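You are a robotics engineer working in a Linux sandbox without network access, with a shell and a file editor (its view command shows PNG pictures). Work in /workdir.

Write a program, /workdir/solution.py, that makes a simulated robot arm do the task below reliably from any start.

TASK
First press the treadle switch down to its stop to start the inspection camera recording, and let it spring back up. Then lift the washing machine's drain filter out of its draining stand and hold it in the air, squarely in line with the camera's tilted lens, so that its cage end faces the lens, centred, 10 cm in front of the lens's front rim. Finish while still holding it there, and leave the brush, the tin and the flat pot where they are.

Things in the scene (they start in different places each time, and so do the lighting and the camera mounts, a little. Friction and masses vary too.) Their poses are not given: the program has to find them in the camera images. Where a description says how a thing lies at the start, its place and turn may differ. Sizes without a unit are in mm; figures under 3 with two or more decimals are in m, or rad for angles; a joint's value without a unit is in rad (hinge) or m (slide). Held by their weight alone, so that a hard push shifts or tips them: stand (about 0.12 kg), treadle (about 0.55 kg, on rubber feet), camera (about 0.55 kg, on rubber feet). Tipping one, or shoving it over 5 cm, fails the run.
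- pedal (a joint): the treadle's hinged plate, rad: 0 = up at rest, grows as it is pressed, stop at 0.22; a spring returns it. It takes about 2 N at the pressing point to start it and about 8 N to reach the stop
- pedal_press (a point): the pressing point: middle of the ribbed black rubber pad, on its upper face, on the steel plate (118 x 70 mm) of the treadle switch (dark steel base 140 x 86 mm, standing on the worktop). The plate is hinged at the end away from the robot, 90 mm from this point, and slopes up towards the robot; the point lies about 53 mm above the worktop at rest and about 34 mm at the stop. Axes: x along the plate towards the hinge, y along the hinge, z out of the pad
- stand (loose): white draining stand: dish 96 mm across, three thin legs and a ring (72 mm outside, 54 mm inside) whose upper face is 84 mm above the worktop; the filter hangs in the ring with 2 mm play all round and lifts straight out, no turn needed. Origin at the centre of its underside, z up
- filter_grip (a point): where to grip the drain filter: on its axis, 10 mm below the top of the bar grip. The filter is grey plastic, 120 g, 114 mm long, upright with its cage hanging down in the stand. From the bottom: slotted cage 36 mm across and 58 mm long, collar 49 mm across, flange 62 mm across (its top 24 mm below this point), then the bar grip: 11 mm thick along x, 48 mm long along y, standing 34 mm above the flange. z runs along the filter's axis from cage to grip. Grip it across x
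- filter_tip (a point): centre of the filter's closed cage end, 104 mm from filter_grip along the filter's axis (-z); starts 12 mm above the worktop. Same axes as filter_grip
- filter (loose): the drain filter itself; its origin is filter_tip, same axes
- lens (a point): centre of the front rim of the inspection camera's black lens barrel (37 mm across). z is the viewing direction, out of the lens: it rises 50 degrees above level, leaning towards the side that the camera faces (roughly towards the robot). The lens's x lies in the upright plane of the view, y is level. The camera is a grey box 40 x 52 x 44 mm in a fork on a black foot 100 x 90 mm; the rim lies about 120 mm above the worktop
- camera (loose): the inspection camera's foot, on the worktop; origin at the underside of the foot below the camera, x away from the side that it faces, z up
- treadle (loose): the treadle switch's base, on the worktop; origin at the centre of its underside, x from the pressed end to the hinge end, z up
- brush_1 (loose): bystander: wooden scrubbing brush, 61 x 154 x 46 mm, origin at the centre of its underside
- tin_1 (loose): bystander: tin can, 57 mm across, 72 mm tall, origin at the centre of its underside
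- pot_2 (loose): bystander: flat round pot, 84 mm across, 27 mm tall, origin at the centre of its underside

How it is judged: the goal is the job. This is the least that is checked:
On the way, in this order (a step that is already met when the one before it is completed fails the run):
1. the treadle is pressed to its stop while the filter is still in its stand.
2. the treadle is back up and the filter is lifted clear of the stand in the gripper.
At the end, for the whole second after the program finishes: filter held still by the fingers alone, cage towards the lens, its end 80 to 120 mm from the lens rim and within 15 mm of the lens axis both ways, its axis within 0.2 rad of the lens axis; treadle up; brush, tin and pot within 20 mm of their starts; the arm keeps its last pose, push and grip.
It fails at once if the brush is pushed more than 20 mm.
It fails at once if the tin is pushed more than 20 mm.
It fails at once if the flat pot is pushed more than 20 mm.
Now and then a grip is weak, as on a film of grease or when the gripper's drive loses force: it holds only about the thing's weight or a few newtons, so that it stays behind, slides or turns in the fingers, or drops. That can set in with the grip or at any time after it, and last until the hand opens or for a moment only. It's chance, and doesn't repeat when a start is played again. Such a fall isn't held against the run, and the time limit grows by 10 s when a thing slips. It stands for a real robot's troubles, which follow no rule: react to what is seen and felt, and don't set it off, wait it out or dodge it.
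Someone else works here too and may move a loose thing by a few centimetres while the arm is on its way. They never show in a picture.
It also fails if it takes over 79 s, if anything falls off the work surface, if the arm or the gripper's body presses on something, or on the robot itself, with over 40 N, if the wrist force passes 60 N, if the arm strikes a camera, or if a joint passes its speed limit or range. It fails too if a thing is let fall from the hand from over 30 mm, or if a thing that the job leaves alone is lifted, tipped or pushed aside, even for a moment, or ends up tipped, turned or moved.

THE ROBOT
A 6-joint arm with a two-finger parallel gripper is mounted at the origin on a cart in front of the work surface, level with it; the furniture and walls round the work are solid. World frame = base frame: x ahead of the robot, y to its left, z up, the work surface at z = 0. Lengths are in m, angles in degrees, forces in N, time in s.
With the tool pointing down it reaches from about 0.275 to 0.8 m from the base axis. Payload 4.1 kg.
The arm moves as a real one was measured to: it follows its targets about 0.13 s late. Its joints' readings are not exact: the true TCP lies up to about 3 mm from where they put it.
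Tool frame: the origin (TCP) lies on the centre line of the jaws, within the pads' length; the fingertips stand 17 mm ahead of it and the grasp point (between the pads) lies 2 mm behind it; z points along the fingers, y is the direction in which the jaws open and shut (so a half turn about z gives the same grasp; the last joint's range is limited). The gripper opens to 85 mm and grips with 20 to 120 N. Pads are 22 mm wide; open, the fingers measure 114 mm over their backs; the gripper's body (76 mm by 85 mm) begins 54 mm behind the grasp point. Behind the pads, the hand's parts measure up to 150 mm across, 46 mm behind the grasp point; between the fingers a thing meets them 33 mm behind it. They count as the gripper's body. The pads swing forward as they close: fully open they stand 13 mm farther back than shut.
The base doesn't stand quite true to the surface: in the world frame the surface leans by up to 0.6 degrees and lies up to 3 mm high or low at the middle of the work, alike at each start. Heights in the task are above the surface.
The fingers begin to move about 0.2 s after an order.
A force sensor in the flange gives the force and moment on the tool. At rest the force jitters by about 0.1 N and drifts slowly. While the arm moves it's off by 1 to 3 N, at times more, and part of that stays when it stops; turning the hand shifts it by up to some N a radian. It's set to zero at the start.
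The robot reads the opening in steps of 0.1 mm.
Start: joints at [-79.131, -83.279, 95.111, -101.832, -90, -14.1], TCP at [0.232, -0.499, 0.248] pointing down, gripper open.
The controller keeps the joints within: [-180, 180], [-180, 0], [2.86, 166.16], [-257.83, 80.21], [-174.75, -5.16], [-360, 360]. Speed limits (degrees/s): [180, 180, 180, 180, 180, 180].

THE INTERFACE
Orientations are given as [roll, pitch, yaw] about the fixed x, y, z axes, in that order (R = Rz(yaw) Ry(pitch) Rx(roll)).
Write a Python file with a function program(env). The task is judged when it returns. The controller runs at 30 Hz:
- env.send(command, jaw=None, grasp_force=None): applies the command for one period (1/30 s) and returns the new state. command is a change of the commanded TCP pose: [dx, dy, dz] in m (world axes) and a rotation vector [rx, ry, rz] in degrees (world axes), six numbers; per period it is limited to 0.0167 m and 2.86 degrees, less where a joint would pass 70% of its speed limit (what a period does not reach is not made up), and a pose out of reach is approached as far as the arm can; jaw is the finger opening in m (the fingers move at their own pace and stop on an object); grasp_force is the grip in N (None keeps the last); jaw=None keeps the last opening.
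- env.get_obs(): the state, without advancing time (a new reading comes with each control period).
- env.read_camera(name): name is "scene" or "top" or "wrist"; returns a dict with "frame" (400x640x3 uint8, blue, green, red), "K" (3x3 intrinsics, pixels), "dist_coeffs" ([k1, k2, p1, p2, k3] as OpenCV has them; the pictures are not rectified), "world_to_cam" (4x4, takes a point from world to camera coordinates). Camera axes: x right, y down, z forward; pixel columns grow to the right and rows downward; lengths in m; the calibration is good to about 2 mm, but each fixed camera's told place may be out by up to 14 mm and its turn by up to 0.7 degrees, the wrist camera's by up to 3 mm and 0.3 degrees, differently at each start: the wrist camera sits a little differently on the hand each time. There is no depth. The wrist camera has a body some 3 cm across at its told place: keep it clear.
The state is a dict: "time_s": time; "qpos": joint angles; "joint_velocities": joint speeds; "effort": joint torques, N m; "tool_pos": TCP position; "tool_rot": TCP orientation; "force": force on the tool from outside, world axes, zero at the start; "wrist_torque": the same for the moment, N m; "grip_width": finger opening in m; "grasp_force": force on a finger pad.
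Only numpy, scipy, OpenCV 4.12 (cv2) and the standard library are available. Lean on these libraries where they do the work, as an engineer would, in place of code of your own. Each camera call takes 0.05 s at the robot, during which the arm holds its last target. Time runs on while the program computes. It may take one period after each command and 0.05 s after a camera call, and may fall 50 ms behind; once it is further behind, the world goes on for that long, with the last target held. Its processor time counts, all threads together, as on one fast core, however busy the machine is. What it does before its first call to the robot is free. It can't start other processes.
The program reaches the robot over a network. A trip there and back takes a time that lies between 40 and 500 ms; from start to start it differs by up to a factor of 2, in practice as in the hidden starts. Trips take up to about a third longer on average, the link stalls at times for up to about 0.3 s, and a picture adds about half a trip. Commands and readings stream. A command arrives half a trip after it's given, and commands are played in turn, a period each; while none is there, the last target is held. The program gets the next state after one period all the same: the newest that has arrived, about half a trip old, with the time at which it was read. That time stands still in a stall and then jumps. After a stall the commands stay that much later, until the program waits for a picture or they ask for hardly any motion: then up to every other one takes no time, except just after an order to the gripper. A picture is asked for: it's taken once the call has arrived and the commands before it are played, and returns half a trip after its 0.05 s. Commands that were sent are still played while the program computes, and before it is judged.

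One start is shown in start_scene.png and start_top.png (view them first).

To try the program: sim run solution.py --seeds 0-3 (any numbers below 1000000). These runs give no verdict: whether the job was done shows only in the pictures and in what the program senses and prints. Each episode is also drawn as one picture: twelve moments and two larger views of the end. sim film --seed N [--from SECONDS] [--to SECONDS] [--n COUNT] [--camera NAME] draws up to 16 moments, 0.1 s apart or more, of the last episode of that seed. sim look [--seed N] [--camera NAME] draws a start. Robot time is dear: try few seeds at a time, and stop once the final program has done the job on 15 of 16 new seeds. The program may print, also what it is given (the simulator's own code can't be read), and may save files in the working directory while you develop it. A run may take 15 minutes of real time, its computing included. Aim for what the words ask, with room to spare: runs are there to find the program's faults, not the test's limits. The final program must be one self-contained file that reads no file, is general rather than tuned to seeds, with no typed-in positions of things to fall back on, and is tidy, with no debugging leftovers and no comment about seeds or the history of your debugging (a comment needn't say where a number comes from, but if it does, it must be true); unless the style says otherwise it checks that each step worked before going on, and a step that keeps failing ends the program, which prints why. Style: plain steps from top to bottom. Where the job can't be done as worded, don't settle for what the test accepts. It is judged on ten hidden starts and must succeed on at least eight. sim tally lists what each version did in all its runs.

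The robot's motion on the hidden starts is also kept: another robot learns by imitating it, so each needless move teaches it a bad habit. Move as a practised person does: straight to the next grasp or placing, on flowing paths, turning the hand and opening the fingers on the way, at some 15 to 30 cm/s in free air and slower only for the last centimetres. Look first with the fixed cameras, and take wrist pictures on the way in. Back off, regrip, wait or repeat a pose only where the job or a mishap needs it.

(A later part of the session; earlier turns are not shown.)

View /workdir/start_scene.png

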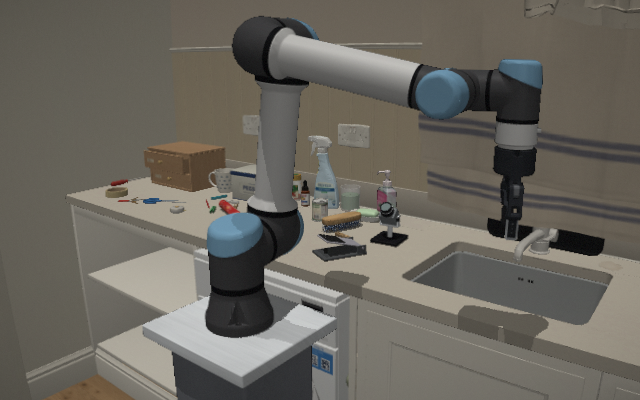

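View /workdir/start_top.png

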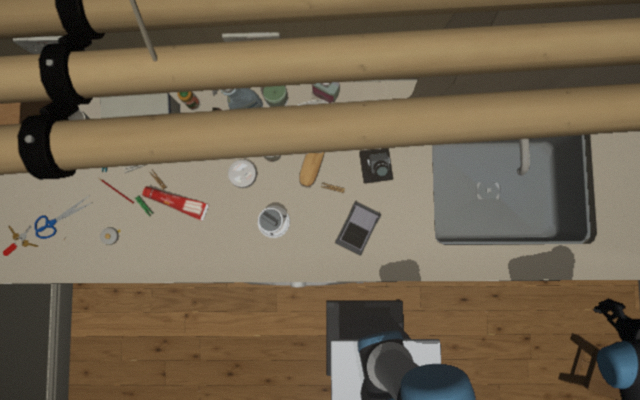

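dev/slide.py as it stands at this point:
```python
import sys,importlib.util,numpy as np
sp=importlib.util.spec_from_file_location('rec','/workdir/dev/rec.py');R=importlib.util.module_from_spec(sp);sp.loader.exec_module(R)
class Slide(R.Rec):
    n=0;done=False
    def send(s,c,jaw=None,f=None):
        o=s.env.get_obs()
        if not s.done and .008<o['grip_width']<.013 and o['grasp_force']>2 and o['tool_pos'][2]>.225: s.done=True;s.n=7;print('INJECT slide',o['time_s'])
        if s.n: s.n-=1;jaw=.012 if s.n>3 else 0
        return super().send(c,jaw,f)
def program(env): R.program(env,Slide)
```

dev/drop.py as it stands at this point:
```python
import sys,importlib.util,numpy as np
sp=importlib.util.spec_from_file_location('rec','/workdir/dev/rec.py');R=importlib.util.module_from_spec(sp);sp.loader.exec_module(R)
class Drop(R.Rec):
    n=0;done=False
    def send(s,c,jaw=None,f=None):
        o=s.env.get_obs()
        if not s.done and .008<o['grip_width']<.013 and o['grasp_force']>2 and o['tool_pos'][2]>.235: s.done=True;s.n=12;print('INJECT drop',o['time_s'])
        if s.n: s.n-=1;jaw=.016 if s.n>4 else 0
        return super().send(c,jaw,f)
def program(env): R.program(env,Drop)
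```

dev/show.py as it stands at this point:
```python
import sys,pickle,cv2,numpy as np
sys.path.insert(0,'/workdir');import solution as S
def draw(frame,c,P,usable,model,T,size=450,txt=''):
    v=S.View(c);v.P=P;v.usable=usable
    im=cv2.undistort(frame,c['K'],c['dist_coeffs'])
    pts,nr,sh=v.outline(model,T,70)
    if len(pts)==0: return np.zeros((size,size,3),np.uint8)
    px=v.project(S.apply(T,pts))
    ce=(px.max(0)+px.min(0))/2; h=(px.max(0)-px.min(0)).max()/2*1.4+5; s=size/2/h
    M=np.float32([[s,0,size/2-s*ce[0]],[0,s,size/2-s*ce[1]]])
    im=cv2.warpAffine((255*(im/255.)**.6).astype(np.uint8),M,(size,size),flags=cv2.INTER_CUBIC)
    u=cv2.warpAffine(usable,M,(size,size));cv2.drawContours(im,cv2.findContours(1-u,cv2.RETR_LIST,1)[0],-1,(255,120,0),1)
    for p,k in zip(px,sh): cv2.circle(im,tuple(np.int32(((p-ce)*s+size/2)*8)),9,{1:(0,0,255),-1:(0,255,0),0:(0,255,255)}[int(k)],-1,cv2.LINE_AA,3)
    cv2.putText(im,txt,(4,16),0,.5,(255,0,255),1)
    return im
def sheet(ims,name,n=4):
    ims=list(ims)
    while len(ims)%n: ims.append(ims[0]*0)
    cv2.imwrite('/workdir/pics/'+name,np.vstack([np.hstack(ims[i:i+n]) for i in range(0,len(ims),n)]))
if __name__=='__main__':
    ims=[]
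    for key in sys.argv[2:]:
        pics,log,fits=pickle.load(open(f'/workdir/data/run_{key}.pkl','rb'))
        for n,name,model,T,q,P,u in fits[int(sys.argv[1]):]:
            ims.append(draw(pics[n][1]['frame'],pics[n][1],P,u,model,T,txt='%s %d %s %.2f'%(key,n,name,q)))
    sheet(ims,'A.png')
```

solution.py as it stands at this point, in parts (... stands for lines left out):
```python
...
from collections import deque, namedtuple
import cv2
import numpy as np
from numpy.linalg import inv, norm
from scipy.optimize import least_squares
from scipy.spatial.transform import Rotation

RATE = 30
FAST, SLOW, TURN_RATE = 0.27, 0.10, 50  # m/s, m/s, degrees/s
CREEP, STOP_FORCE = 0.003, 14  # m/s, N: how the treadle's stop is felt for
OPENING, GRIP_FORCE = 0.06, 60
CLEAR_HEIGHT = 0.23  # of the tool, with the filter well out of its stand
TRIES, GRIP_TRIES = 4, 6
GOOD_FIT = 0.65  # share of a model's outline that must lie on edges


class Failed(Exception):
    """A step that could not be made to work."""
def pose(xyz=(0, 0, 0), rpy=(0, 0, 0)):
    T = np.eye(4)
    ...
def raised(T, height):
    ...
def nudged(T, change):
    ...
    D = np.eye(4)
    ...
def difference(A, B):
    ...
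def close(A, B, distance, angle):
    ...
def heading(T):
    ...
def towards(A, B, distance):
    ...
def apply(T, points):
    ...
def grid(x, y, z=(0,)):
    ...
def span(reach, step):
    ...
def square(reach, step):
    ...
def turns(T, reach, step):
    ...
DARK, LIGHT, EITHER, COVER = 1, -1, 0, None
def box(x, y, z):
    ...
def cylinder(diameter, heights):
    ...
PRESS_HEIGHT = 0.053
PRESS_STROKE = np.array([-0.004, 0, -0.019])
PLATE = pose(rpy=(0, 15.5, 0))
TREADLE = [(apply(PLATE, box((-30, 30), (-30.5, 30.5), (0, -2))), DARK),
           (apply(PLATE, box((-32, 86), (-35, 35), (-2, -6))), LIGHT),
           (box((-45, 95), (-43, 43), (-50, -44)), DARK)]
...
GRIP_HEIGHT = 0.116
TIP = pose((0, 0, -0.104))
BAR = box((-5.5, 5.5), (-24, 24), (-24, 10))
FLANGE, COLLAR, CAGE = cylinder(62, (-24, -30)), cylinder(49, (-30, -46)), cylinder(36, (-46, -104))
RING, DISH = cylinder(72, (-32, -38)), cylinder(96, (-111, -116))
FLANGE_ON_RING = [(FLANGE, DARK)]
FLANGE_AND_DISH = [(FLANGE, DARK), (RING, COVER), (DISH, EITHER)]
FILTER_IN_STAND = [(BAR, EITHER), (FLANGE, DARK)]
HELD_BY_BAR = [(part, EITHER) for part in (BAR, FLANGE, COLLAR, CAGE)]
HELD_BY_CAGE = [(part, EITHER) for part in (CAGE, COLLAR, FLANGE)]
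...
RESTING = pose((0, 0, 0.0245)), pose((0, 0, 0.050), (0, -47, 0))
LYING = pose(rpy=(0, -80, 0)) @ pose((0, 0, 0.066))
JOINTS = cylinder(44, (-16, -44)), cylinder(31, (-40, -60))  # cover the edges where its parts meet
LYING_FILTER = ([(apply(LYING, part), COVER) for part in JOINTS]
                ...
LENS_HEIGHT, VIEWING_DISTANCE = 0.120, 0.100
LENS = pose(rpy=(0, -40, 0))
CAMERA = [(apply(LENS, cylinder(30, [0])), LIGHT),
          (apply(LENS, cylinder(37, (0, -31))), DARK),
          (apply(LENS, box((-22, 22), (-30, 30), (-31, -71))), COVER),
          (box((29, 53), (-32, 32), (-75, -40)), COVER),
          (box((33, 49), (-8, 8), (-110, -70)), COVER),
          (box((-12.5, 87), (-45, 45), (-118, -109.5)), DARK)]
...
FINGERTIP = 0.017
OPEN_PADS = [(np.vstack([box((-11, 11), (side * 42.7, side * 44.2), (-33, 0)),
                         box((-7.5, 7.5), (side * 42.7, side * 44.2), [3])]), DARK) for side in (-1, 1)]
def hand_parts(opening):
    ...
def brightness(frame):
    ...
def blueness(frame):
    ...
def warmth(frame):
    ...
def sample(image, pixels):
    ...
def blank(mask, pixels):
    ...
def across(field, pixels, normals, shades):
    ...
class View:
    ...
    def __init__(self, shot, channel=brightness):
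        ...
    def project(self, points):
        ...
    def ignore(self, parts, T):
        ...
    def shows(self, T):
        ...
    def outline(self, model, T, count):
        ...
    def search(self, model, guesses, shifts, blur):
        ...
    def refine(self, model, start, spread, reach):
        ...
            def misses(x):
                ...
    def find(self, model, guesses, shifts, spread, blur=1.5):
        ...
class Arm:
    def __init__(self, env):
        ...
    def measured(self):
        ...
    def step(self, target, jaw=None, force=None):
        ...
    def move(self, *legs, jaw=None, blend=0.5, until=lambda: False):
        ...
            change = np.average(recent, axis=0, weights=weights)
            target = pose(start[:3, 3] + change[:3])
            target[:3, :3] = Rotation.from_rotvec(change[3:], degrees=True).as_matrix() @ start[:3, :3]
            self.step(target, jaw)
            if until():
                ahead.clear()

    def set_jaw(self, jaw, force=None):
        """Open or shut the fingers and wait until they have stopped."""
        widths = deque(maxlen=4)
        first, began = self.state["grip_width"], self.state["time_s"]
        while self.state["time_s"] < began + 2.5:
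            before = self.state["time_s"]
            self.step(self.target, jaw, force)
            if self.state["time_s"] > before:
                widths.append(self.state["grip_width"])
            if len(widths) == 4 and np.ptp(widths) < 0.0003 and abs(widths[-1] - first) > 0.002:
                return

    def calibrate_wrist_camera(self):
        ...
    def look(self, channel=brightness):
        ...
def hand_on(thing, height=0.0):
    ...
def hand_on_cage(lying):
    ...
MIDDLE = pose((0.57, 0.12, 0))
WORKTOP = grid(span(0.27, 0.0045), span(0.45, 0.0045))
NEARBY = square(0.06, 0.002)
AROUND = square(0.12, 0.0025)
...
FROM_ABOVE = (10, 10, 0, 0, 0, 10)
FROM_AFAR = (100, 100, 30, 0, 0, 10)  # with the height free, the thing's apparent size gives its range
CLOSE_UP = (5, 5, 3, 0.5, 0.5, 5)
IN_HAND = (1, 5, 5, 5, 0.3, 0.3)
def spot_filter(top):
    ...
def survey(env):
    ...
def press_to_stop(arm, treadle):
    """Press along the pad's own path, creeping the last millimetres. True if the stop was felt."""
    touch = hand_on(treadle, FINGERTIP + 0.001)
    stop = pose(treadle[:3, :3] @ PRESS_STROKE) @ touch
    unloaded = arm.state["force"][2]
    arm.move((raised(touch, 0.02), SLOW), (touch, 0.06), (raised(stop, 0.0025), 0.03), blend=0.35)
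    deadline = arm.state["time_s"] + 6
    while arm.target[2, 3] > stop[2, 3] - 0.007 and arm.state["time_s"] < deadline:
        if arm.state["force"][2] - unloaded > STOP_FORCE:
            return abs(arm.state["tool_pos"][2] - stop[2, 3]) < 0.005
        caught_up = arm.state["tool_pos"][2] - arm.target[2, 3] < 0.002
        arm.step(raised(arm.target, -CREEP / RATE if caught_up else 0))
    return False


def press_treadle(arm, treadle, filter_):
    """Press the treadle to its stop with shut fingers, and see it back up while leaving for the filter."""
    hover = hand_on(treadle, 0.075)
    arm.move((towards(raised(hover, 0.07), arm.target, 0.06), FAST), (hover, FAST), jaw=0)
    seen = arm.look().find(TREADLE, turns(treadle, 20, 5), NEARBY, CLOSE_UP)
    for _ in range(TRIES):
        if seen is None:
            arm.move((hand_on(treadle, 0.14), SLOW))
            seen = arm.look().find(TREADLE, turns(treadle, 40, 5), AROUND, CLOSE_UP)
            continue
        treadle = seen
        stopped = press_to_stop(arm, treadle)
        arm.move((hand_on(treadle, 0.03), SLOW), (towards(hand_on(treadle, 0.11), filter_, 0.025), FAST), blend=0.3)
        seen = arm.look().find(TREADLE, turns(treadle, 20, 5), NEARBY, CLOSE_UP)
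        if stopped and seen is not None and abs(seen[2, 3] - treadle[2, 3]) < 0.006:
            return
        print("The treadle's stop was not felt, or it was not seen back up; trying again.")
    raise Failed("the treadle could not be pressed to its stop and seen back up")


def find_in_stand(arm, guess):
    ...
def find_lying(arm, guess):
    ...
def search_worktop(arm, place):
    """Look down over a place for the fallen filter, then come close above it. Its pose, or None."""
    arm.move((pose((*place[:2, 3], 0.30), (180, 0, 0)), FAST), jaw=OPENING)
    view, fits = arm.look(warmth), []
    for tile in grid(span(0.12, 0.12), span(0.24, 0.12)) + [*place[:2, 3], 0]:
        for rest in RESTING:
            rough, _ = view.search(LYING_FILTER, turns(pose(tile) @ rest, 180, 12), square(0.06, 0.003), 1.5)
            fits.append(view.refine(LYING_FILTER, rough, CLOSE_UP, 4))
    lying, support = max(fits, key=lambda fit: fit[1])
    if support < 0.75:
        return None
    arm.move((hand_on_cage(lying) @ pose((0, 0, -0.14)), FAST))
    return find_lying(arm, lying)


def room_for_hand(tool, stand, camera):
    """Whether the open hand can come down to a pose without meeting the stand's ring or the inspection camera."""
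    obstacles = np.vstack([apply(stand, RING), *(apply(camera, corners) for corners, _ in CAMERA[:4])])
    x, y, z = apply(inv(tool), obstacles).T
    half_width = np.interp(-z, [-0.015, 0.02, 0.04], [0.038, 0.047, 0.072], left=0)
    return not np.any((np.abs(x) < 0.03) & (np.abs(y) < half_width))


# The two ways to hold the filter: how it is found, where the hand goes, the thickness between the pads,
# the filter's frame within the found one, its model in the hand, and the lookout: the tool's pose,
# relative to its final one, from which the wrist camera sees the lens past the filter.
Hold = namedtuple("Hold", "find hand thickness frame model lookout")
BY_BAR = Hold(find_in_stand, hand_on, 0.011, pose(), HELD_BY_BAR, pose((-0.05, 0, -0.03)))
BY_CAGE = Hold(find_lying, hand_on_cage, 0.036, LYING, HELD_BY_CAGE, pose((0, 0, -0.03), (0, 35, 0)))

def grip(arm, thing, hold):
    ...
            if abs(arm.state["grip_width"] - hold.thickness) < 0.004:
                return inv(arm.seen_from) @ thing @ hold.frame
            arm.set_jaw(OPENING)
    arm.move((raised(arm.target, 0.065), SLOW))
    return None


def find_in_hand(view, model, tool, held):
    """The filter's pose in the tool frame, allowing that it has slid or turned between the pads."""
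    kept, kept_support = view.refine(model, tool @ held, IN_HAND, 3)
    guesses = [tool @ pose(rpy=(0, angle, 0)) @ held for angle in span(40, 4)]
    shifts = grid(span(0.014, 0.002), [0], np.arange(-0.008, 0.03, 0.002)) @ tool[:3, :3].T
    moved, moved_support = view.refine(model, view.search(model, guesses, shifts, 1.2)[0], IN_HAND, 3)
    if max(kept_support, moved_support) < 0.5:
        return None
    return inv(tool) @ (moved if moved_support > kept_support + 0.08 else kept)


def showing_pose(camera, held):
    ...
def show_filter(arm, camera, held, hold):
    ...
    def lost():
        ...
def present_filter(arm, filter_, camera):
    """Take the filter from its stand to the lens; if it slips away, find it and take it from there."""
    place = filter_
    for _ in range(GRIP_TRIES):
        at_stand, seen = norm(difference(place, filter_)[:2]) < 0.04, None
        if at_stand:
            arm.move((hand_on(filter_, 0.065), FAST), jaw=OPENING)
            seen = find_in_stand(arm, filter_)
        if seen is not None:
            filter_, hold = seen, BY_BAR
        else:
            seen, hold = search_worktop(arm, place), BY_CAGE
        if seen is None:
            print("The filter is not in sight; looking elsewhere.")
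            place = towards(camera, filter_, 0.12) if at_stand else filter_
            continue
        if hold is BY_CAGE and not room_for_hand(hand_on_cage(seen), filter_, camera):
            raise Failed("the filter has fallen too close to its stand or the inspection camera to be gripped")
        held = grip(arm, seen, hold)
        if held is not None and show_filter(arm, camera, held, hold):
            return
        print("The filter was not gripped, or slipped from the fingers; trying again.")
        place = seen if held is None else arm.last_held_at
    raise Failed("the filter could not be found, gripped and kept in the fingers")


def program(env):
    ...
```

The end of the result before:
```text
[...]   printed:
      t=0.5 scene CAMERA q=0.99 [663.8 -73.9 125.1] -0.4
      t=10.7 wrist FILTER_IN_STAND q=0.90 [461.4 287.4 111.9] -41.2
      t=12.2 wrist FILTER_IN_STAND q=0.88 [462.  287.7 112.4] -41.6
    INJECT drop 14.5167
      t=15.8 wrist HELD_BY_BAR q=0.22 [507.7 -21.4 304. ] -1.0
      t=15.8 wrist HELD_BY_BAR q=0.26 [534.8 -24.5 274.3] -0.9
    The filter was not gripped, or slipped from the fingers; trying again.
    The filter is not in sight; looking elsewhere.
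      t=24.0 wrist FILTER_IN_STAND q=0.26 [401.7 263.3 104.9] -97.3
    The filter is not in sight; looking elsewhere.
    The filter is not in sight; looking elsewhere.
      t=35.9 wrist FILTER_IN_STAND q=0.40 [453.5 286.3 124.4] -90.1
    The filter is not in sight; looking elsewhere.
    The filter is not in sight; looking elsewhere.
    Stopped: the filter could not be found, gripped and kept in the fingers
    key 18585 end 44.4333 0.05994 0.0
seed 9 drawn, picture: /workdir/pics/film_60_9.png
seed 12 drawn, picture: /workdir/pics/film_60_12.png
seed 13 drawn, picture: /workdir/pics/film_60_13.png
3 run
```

```bash
cd /workdir; python3 - <<'E'
import pickle,cv2,numpy as np
p=pickle.load(open(f'data/run_80302.pkl','rb'))[0];q=pickle.load(open(f'data/run_18585.pkl','rb'))[0]
f=[cv2.imread(f'pics/film_60_{s}.png')[675:] for s in(9,12,13)]
r=lambda a:cv2.resize(a,(1200,375))
cv2.imwrite('pics/B.png',np.vstack([f[0],r(np.hstack([p[7][1]['frame'],p[10][1]['frame']])),r(np.hstack([q[8][1]['frame'],q[11][1]['frame']])),np.hstack([f[1][:,600:],f[2][:,600:]])]))
E
```

View /workdir/pics/B.png

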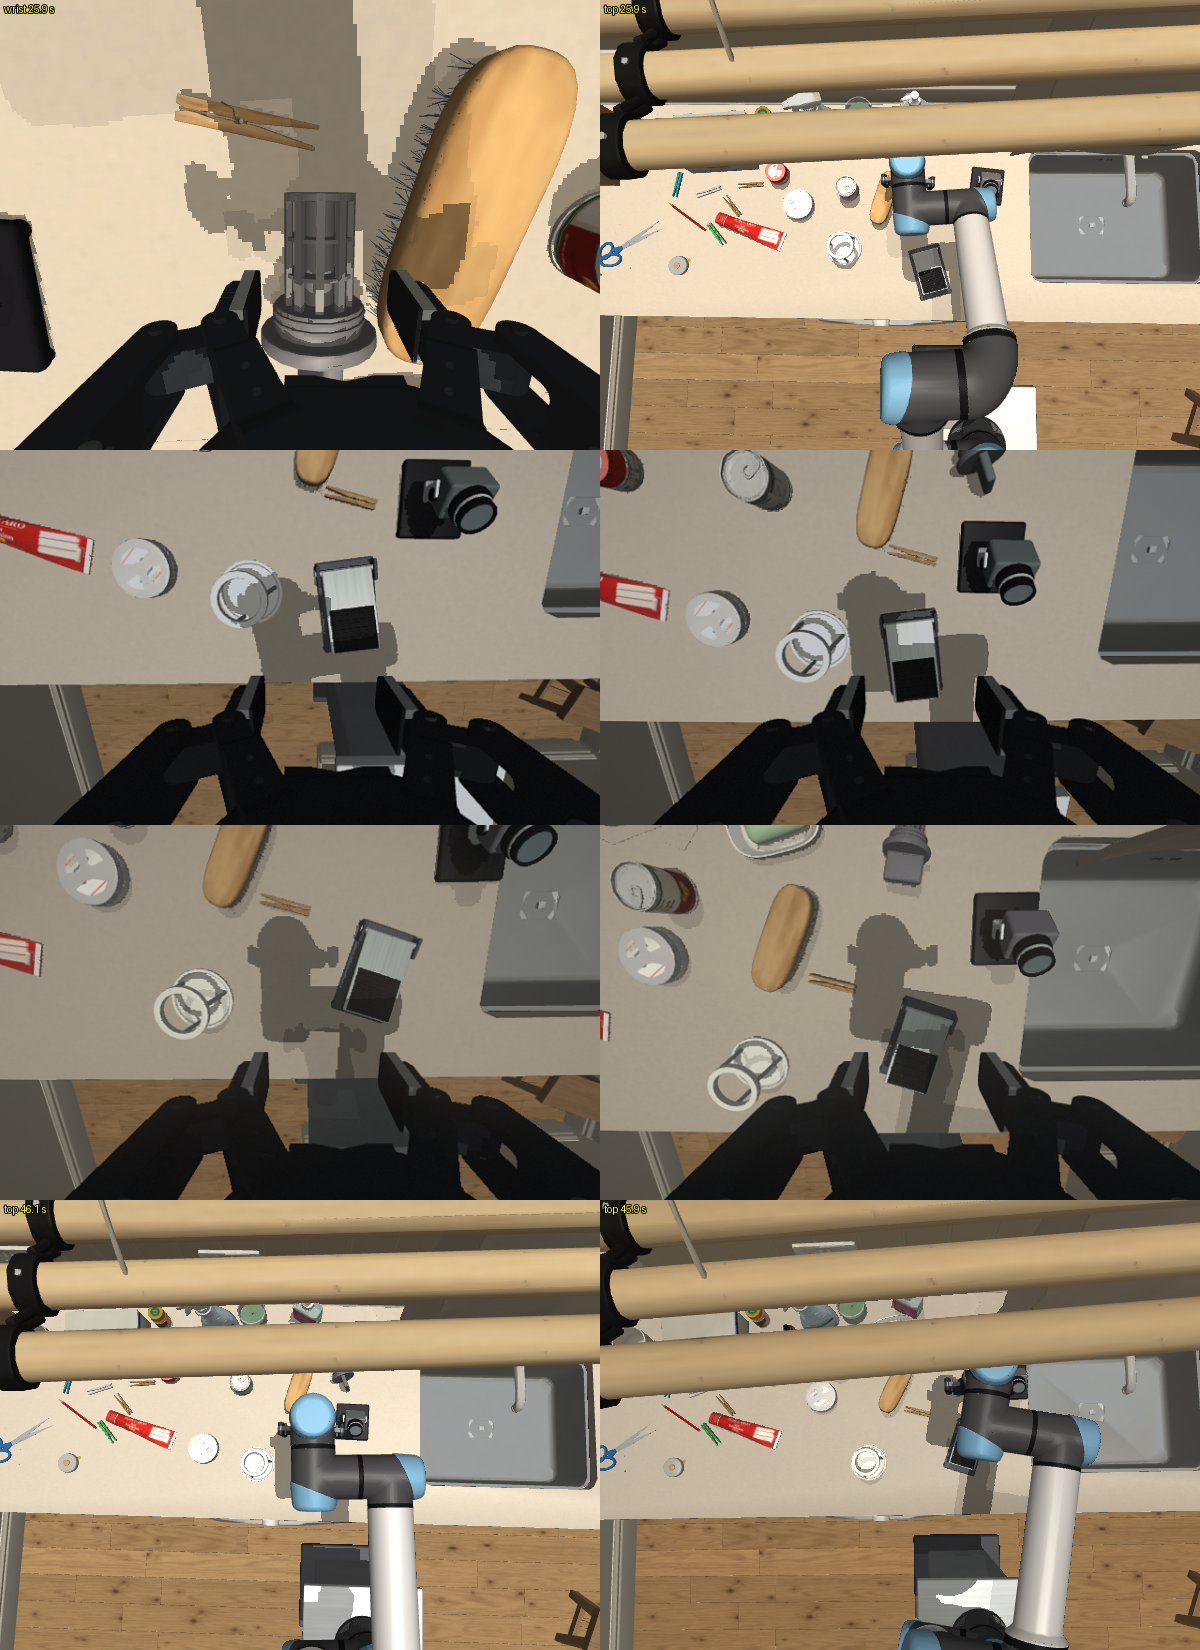

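```bash
cd /workdir; python3 - <<'E'
s=open('solution.py').read()
def rep(a,b):
    global s
    assert s.count(a)==1,(a,s.count(a)); s=s.replace(a,b)
rep('''    def set_jaw(self''','''    def feel_down(self, height, speed, force):
        """Creep straight down to a height, never far ahead of the arm. True once the upward force is reached."""
        deadline = self.state["time_s"] + 12
        while self.target[2, 3] > height and self.state["time_s"] < deadline:
            if self.state["force"][2] > force:
                return True
            caught_up = self.state["tool_pos"][2] - self.target[2, 3] < 0.003
            self.step(raised(self.target, -speed / RATE if caught_up else 0))
        return False

    def set_jaw(self''')
a=s.index('''    deadline = arm.state["time_s"] + 6''');b=s.index("def press_treadle")
s=s[:a]+'''    felt = arm.feel_down(stop[2, 3] - 0.007, 0.003, unloaded + STOP_FORCE)
    return felt and abs(arm.state["tool_pos"][2] - stop[2, 3]) < 0.005


'''+s[b:]
rep('''CREEP, STOP_FORCE = 0.003, 14  # m/s, N: how the treadle's stop is felt for
OPENING, GRIP_FORCE = 0.06, 60
''','''STOP_FORCE = 14  # N: well above what the treadle's spring alone gives
GRIP_FORCE = 60
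BAR_OPENING, CAGE_OPENING = 0.06, 0.05
''')
rep("arm.move((pose((*place[:2, 3], 0.30), (180, 0, 0)), FAST), jaw=OPENING)","arm.move((pose((*place[:2, 3], 0.34), (180, -12, 0)), FAST), jaw=CAGE_OPENING)")
rep("grid(span(0.12, 0.12), span(0.24, 0.12)) +","grid(np.arange(-0.06, 0.31, 0.12), span(0.24, 0.12)) +")
rep('''    arm.move((hand_on_cage(lying) @''','''    if norm(lying[:2, 3]) > REACH:
        raise Failed("the filter has fallen out of reach")
    arm.move((hand_on_cage(lying) @''')
rep("CLEAR_HEIGHT = ","REACH = 0.79\nCLEAR_HEIGHT = ")
rep("jaw=OPENING)","jaw=BAR_OPENING)")
rep("[0.038, 0.047, 0.072]","[0.033, 0.042, 0.068]")
a=s.index("# The two ways to hold");b=s.index("def find_in_hand")
s=s[:a]+'''def lower_onto_bar(arm, goal):
    unloaded = arm.state["force"]
    arm.move((raised(goal, 0.035), 0.14), (goal, 0.08), blend=0.4,
             until=lambda: norm(arm.state["force"] - unloaded) > 10)


def lower_onto_cage(arm, goal):
    """Go down by feel, since a fallen filter may lie against something."""
    arm.move((raised(goal, 0.035), 0.14))
    if arm.feel_down(goal[2, 3], 0.008, arm.state["force"][2] + 6):
        arm.move((raised(goal, 0.1), SLOW), blend=0.2)
        raise Failed("something beside the fallen filter is in the way of the fingers")


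# The two ways to hold the filter: how it is found, where the hand goes and how, the fingers' opening before
# and after, the filter's frame within the found one, its model in the hand, and the lookout: the tool's pose,
# relative to its final one, from which the wrist camera sees the lens past the filter.
Hold = namedtuple("Hold", "find hand lower opening thickness frame model lookout")
BY_BAR = Hold(find_in_stand, hand_on, lower_onto_bar, BAR_OPENING, 0.011,
              pose(), HELD_BY_BAR, pose((-0.05, 0, -0.03)))
BY_CAGE = Hold(find_lying, hand_on_cage, lower_onto_cage, CAGE_OPENING, 0.036,
               LYING, HELD_BY_CAGE, pose((0, 0, -0.03), (0, 35, 0)))


def grip(arm, thing, hold):
    """Come down on the filter, see that it is between the pads, and shut them. Its pose in the tool frame, or None."""
    hold.lower(arm, hold.hand(thing))
    thing = hold.find(arm, thing)
    if thing is not None and close(arm.target, hold.hand(thing), 0.012, 15):
        if not close(arm.target, hold.hand(thing), 0.004, 6):
            arm.move((hold.hand(thing), SLOW), blend=0.3)
        arm.set_jaw(0, GRIP_FORCE)
        if abs(arm.state["grip_width"] - hold.thickness) < 0.004:
            return inv(arm.target) @ thing @ hold.frame
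        arm.set_jaw(hold.opening)
    arm.move((raised(arm.target, 0.065), SLOW))
    return None


'''+s[b:]
open('solution.py','w').write(s)
E
sed -i 's/s.n=7;/s.n=8;/' dev/slide.py
sim run dev/slide.py --seeds 14 | grep -v -e OPEN_PADS -e TREADLE -e 'LYING_FILTER q=0.[0-5]';  sim run dev/drop.py --seeds 12,13,15 | grep -v -e OPEN_PADS -e TREADLE -e 'LYING_FILTER q=0.[0-5]'
```

```text
seed 14: ran (24.67 s, 1.44 s of it while the program computed)
  peaks (forces smoothed over 0.04 s; joint_speed as a share of its limit): {'wrist_N': 31.3, 'joint_speed': 0.3}
  printed:
      t=0.7 scene CAMERA q=0.97 [680.4  26.1 129.9] -10.0
      t=11.6 wrist FILTER_IN_STAND q=0.95 [397.5 389.1 112.1] 31.3
      t=13.1 wrist FILTER_IN_STAND q=0.93 [397.1 389.5 112.1] 31.4
    INJECT slide 15.2917
      t=16.9 wrist HELD_BY_BAR q=0.61 [535.2  99.5 303.5] -9.6
      t=16.9 wrist HELD_BY_BAR q=0.45 [552.7 109.7 283.2] -9.6
      t=16.9 wrist CAMERA q=0.85 [677.6   6.3 120.7] -9.0
      t=18.6 wrist HELD_BY_BAR q=0.48 [548.2  28.8 273.6] -8.8
      t=18.6 wrist HELD_BY_BAR q=0.56 [565.   38.5 254.2] -8.7
      t=18.6 wrist CAMERA q=0.75 [677.3   6.2 120.7] -9.4
      t=19.6 wrist HELD_BY_BAR q=0.61 [554.2  26.3 265.1] -9.2
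      t=19.6 wrist HELD_BY_BAR q=0.61 [569.   38.  248.9] -8.9
      t=19.6 wrist CAMERA q=0.74 [677.    6.1 120.8] -9.1
      t=20.9 wrist HELD_BY_BAR q=0.73 [552.7  28.4 267. ] -8.9
      t=20.9 wrist HELD_BY_BAR q=0.74 [553.4  28.8 266.1] -8.9
      t=20.9 wrist CAMERA q=0.93 [677.3   3.7 120.4] -8.2
      t=22.1 wrist HELD_BY_BAR q=0.78 [547.5  21.6 274.7] -8.6
      t=22.1 wrist HELD_BY_BAR q=0.70 [551.5  26.  270.6] -8.6
      t=22.1 wrist CAMERA q=0.83 [677.    5.6 122.9] -9.6
      t=23.2 wrist HELD_BY_BAR q=0.77 [547.2  26.3 279. ] -9.6
      t=23.2 wrist HELD_BY_BAR q=0.77 [547.7  26.6 278.3] -9.5
      t=23.2 wrist CAMERA q=0.67 [677.1   3.4 121.7] -8.5
    Done: the treadle was pressed and the filter is held in line with the lens.
    key 15119 end 23.2667 0.008584 61.69958299957216
seed 14 drawn, picture: /workdir/pics/film_61_14.png
1 run
seed 12: ran (49.11 s, 10.22 s of it while the program computed)
  peaks (forces smoothed over 0.04 s; joint_speed as a share of its limit): {'wrist_N': 28.88, 'joint_speed': 0.69}
  printed:
      t=0.6 scene CAMERA q=0.94 [572.1  44.  115. ] -2.5
      t=11.7 wrist FILTER_IN_STAND q=0.95 [470.7 299.2 112.6] -44.5
      t=13.2 wrist FILTER_IN_STAND q=0.91 [470.7 299.6 113.1] -44.6
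    INJECT drop 15.4
    The filter was not gripped, or slipped from the fingers; trying again.
      t=19.1 wrist LYING_FILTER q=0.70 [680.1 348.   48.8] -151.6
      t=19.1 wrist LYING_FILTER q=0.64 [738.7 375.4  26. ] 23.8
    The filter is not in sight; looking elsewhere.
      t=24.7 wrist FILTER_IN_STAND q=0.29 [462.5 308.9 121.4] -114.5
      t=28.3 wrist LYING_FILTER q=0.67 [675.7 341.5  54.6] -158.9
      t=28.3 wrist LYING_FILTER q=0.64 [673.7 354.9  54.7] 177.2
    The filter is not in sight; looking elsewhere.
      t=31.7 wrist LYING_FILTER q=0.72 [690.1 338.6  48.6] -110.3
      t=31.7 wrist LYING_FILTER q=0.77 [684.3 339.5  50.5] -120.0
    The filter is not in sight; looking elsewhere.
      t=39.4 wrist FILTER_IN_STAND q=0.53 [436.8 270.6 113.4] -119.2
    The filter is not in sight; looking elsewhere.
    The filter is not in sight; looking elsewhere.
    Stopped: the filter could not be found, gripped and kept in the fingers
    key 80302 end 47.6417 0.050024 0.0
seed 13: ran (21.94 s, 2.93 s of it while the program computed)
  peaks (forces smoothed over 0.04 s; joint_speed as a share of its limit): {'wrist_N': 29.39, 'joint_speed': 0.4}; upsets: ['camera was moved 32 mm at 4.0 s']
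  printed:
      t=0.5 scene CAMERA q=0.99 [663.8 -73.9 125.1] -0.4
      t=10.5 wrist FILTER_IN_STAND q=0.89 [461.3 287.4 112.1] -41.3
      t=12.0 wrist FILTER_IN_STAND q=0.89 [462.  287.7 112.5] -41.5
    INJECT drop 14.325
      t=15.6 wrist HELD_BY_BAR q=0.30 [512.4 -23.2 300.4] -1.0
      t=15.6 wrist HELD_BY_BAR q=0.35 [530.6 -24.9 276.3] -0.9
    The filter was not gripped, or slipped from the fingers; trying again.
      t=18.4 wrist LYING_FILTER q=0.97 [803.4  56.   21.1] 5.3
      t=18.4 wrist LYING_FILTER q=0.92 [802.8  56.9  21.7] 6.8
      t=18.4 wrist LYING_FILTER q=0.72 [723.6 365.   50.5] -136.8
      t=18.4 wrist LYING_FILTER q=0.71 [767.4 415.6  25.6] 53.2
    Stopped: the filter has fallen out of reach
    key 18585 end 20.5583 0.050024 0.0
seed 15: ran (45.14 s, 10.74 s of it while the program computed)
  peaks (forces smoothed over 0.04 s; joint_speed as a share of its limit): {'wrist_N': 26.19, 'joint_speed': 0.33}
  printed:
      t=0.5 scene CAMERA q=0.98 [ 735.7 -125.7  121.5] -3.1
      t=12.0 wrist FILTER_IN_STAND q=0.97 [571.1  29.7 114.6] -22.0
      t=13.4 wrist FILTER_IN_STAND q=0.93 [570.7  30.3 115. ] -21.6
    INJECT drop 15.5083
    The filter was not gripped, or slipped from the fingers; trying again.
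    The filter is not in sight; looking elsewhere.
      t=23.9 wrist FILTER_IN_STAND q=0.44 [560.2  77.3 115.9] -88.6
    The filter is not in sight; looking elsewhere.
      t=30.2 wrist LYING_FILTER q=0.60 [583.2  18.1  54.5] -14.9
    The filter is not in sight; looking elsewhere.
      t=35.2 wrist FILTER_IN_STAND q=0.41 [560.2  77.  115.9] -87.8
    The filter is not in sight; looking elsewhere.
    The filter is not in sight; looking elsewhere.
    Stopped: the filter could not be found, gripped and kept in the fingers
    key 06953 end 43.7 0.050024 0.0
seed 12 drawn, picture: /workdir/pics/film_64_12.png
seed 13 drawn, picture: /workdir/pics/film_64_13.png
seed 15 drawn, picture: /workdir/pics/film_64_15.png
3 run
```

```bash
cd /workdir; python3 dev/show.py 7 15119; python3 - <<'E'
import pickle,cv2,numpy as np
p=pickle.load(open(f'data/run_80302.pkl','rb'))[0];q=pickle.load(open(f'data/run_06953.pkl','rb'))[0]
cv2.imwrite('pics/B.png',np.vstack([np.hstack([p[7][1]['frame'],p[10][1]['frame']]),np.hstack([q[7][1]['frame'],q[10][1]['frame']])]))
E
```

View /workdir/pics/A.png

View /workdir/pics/B.png

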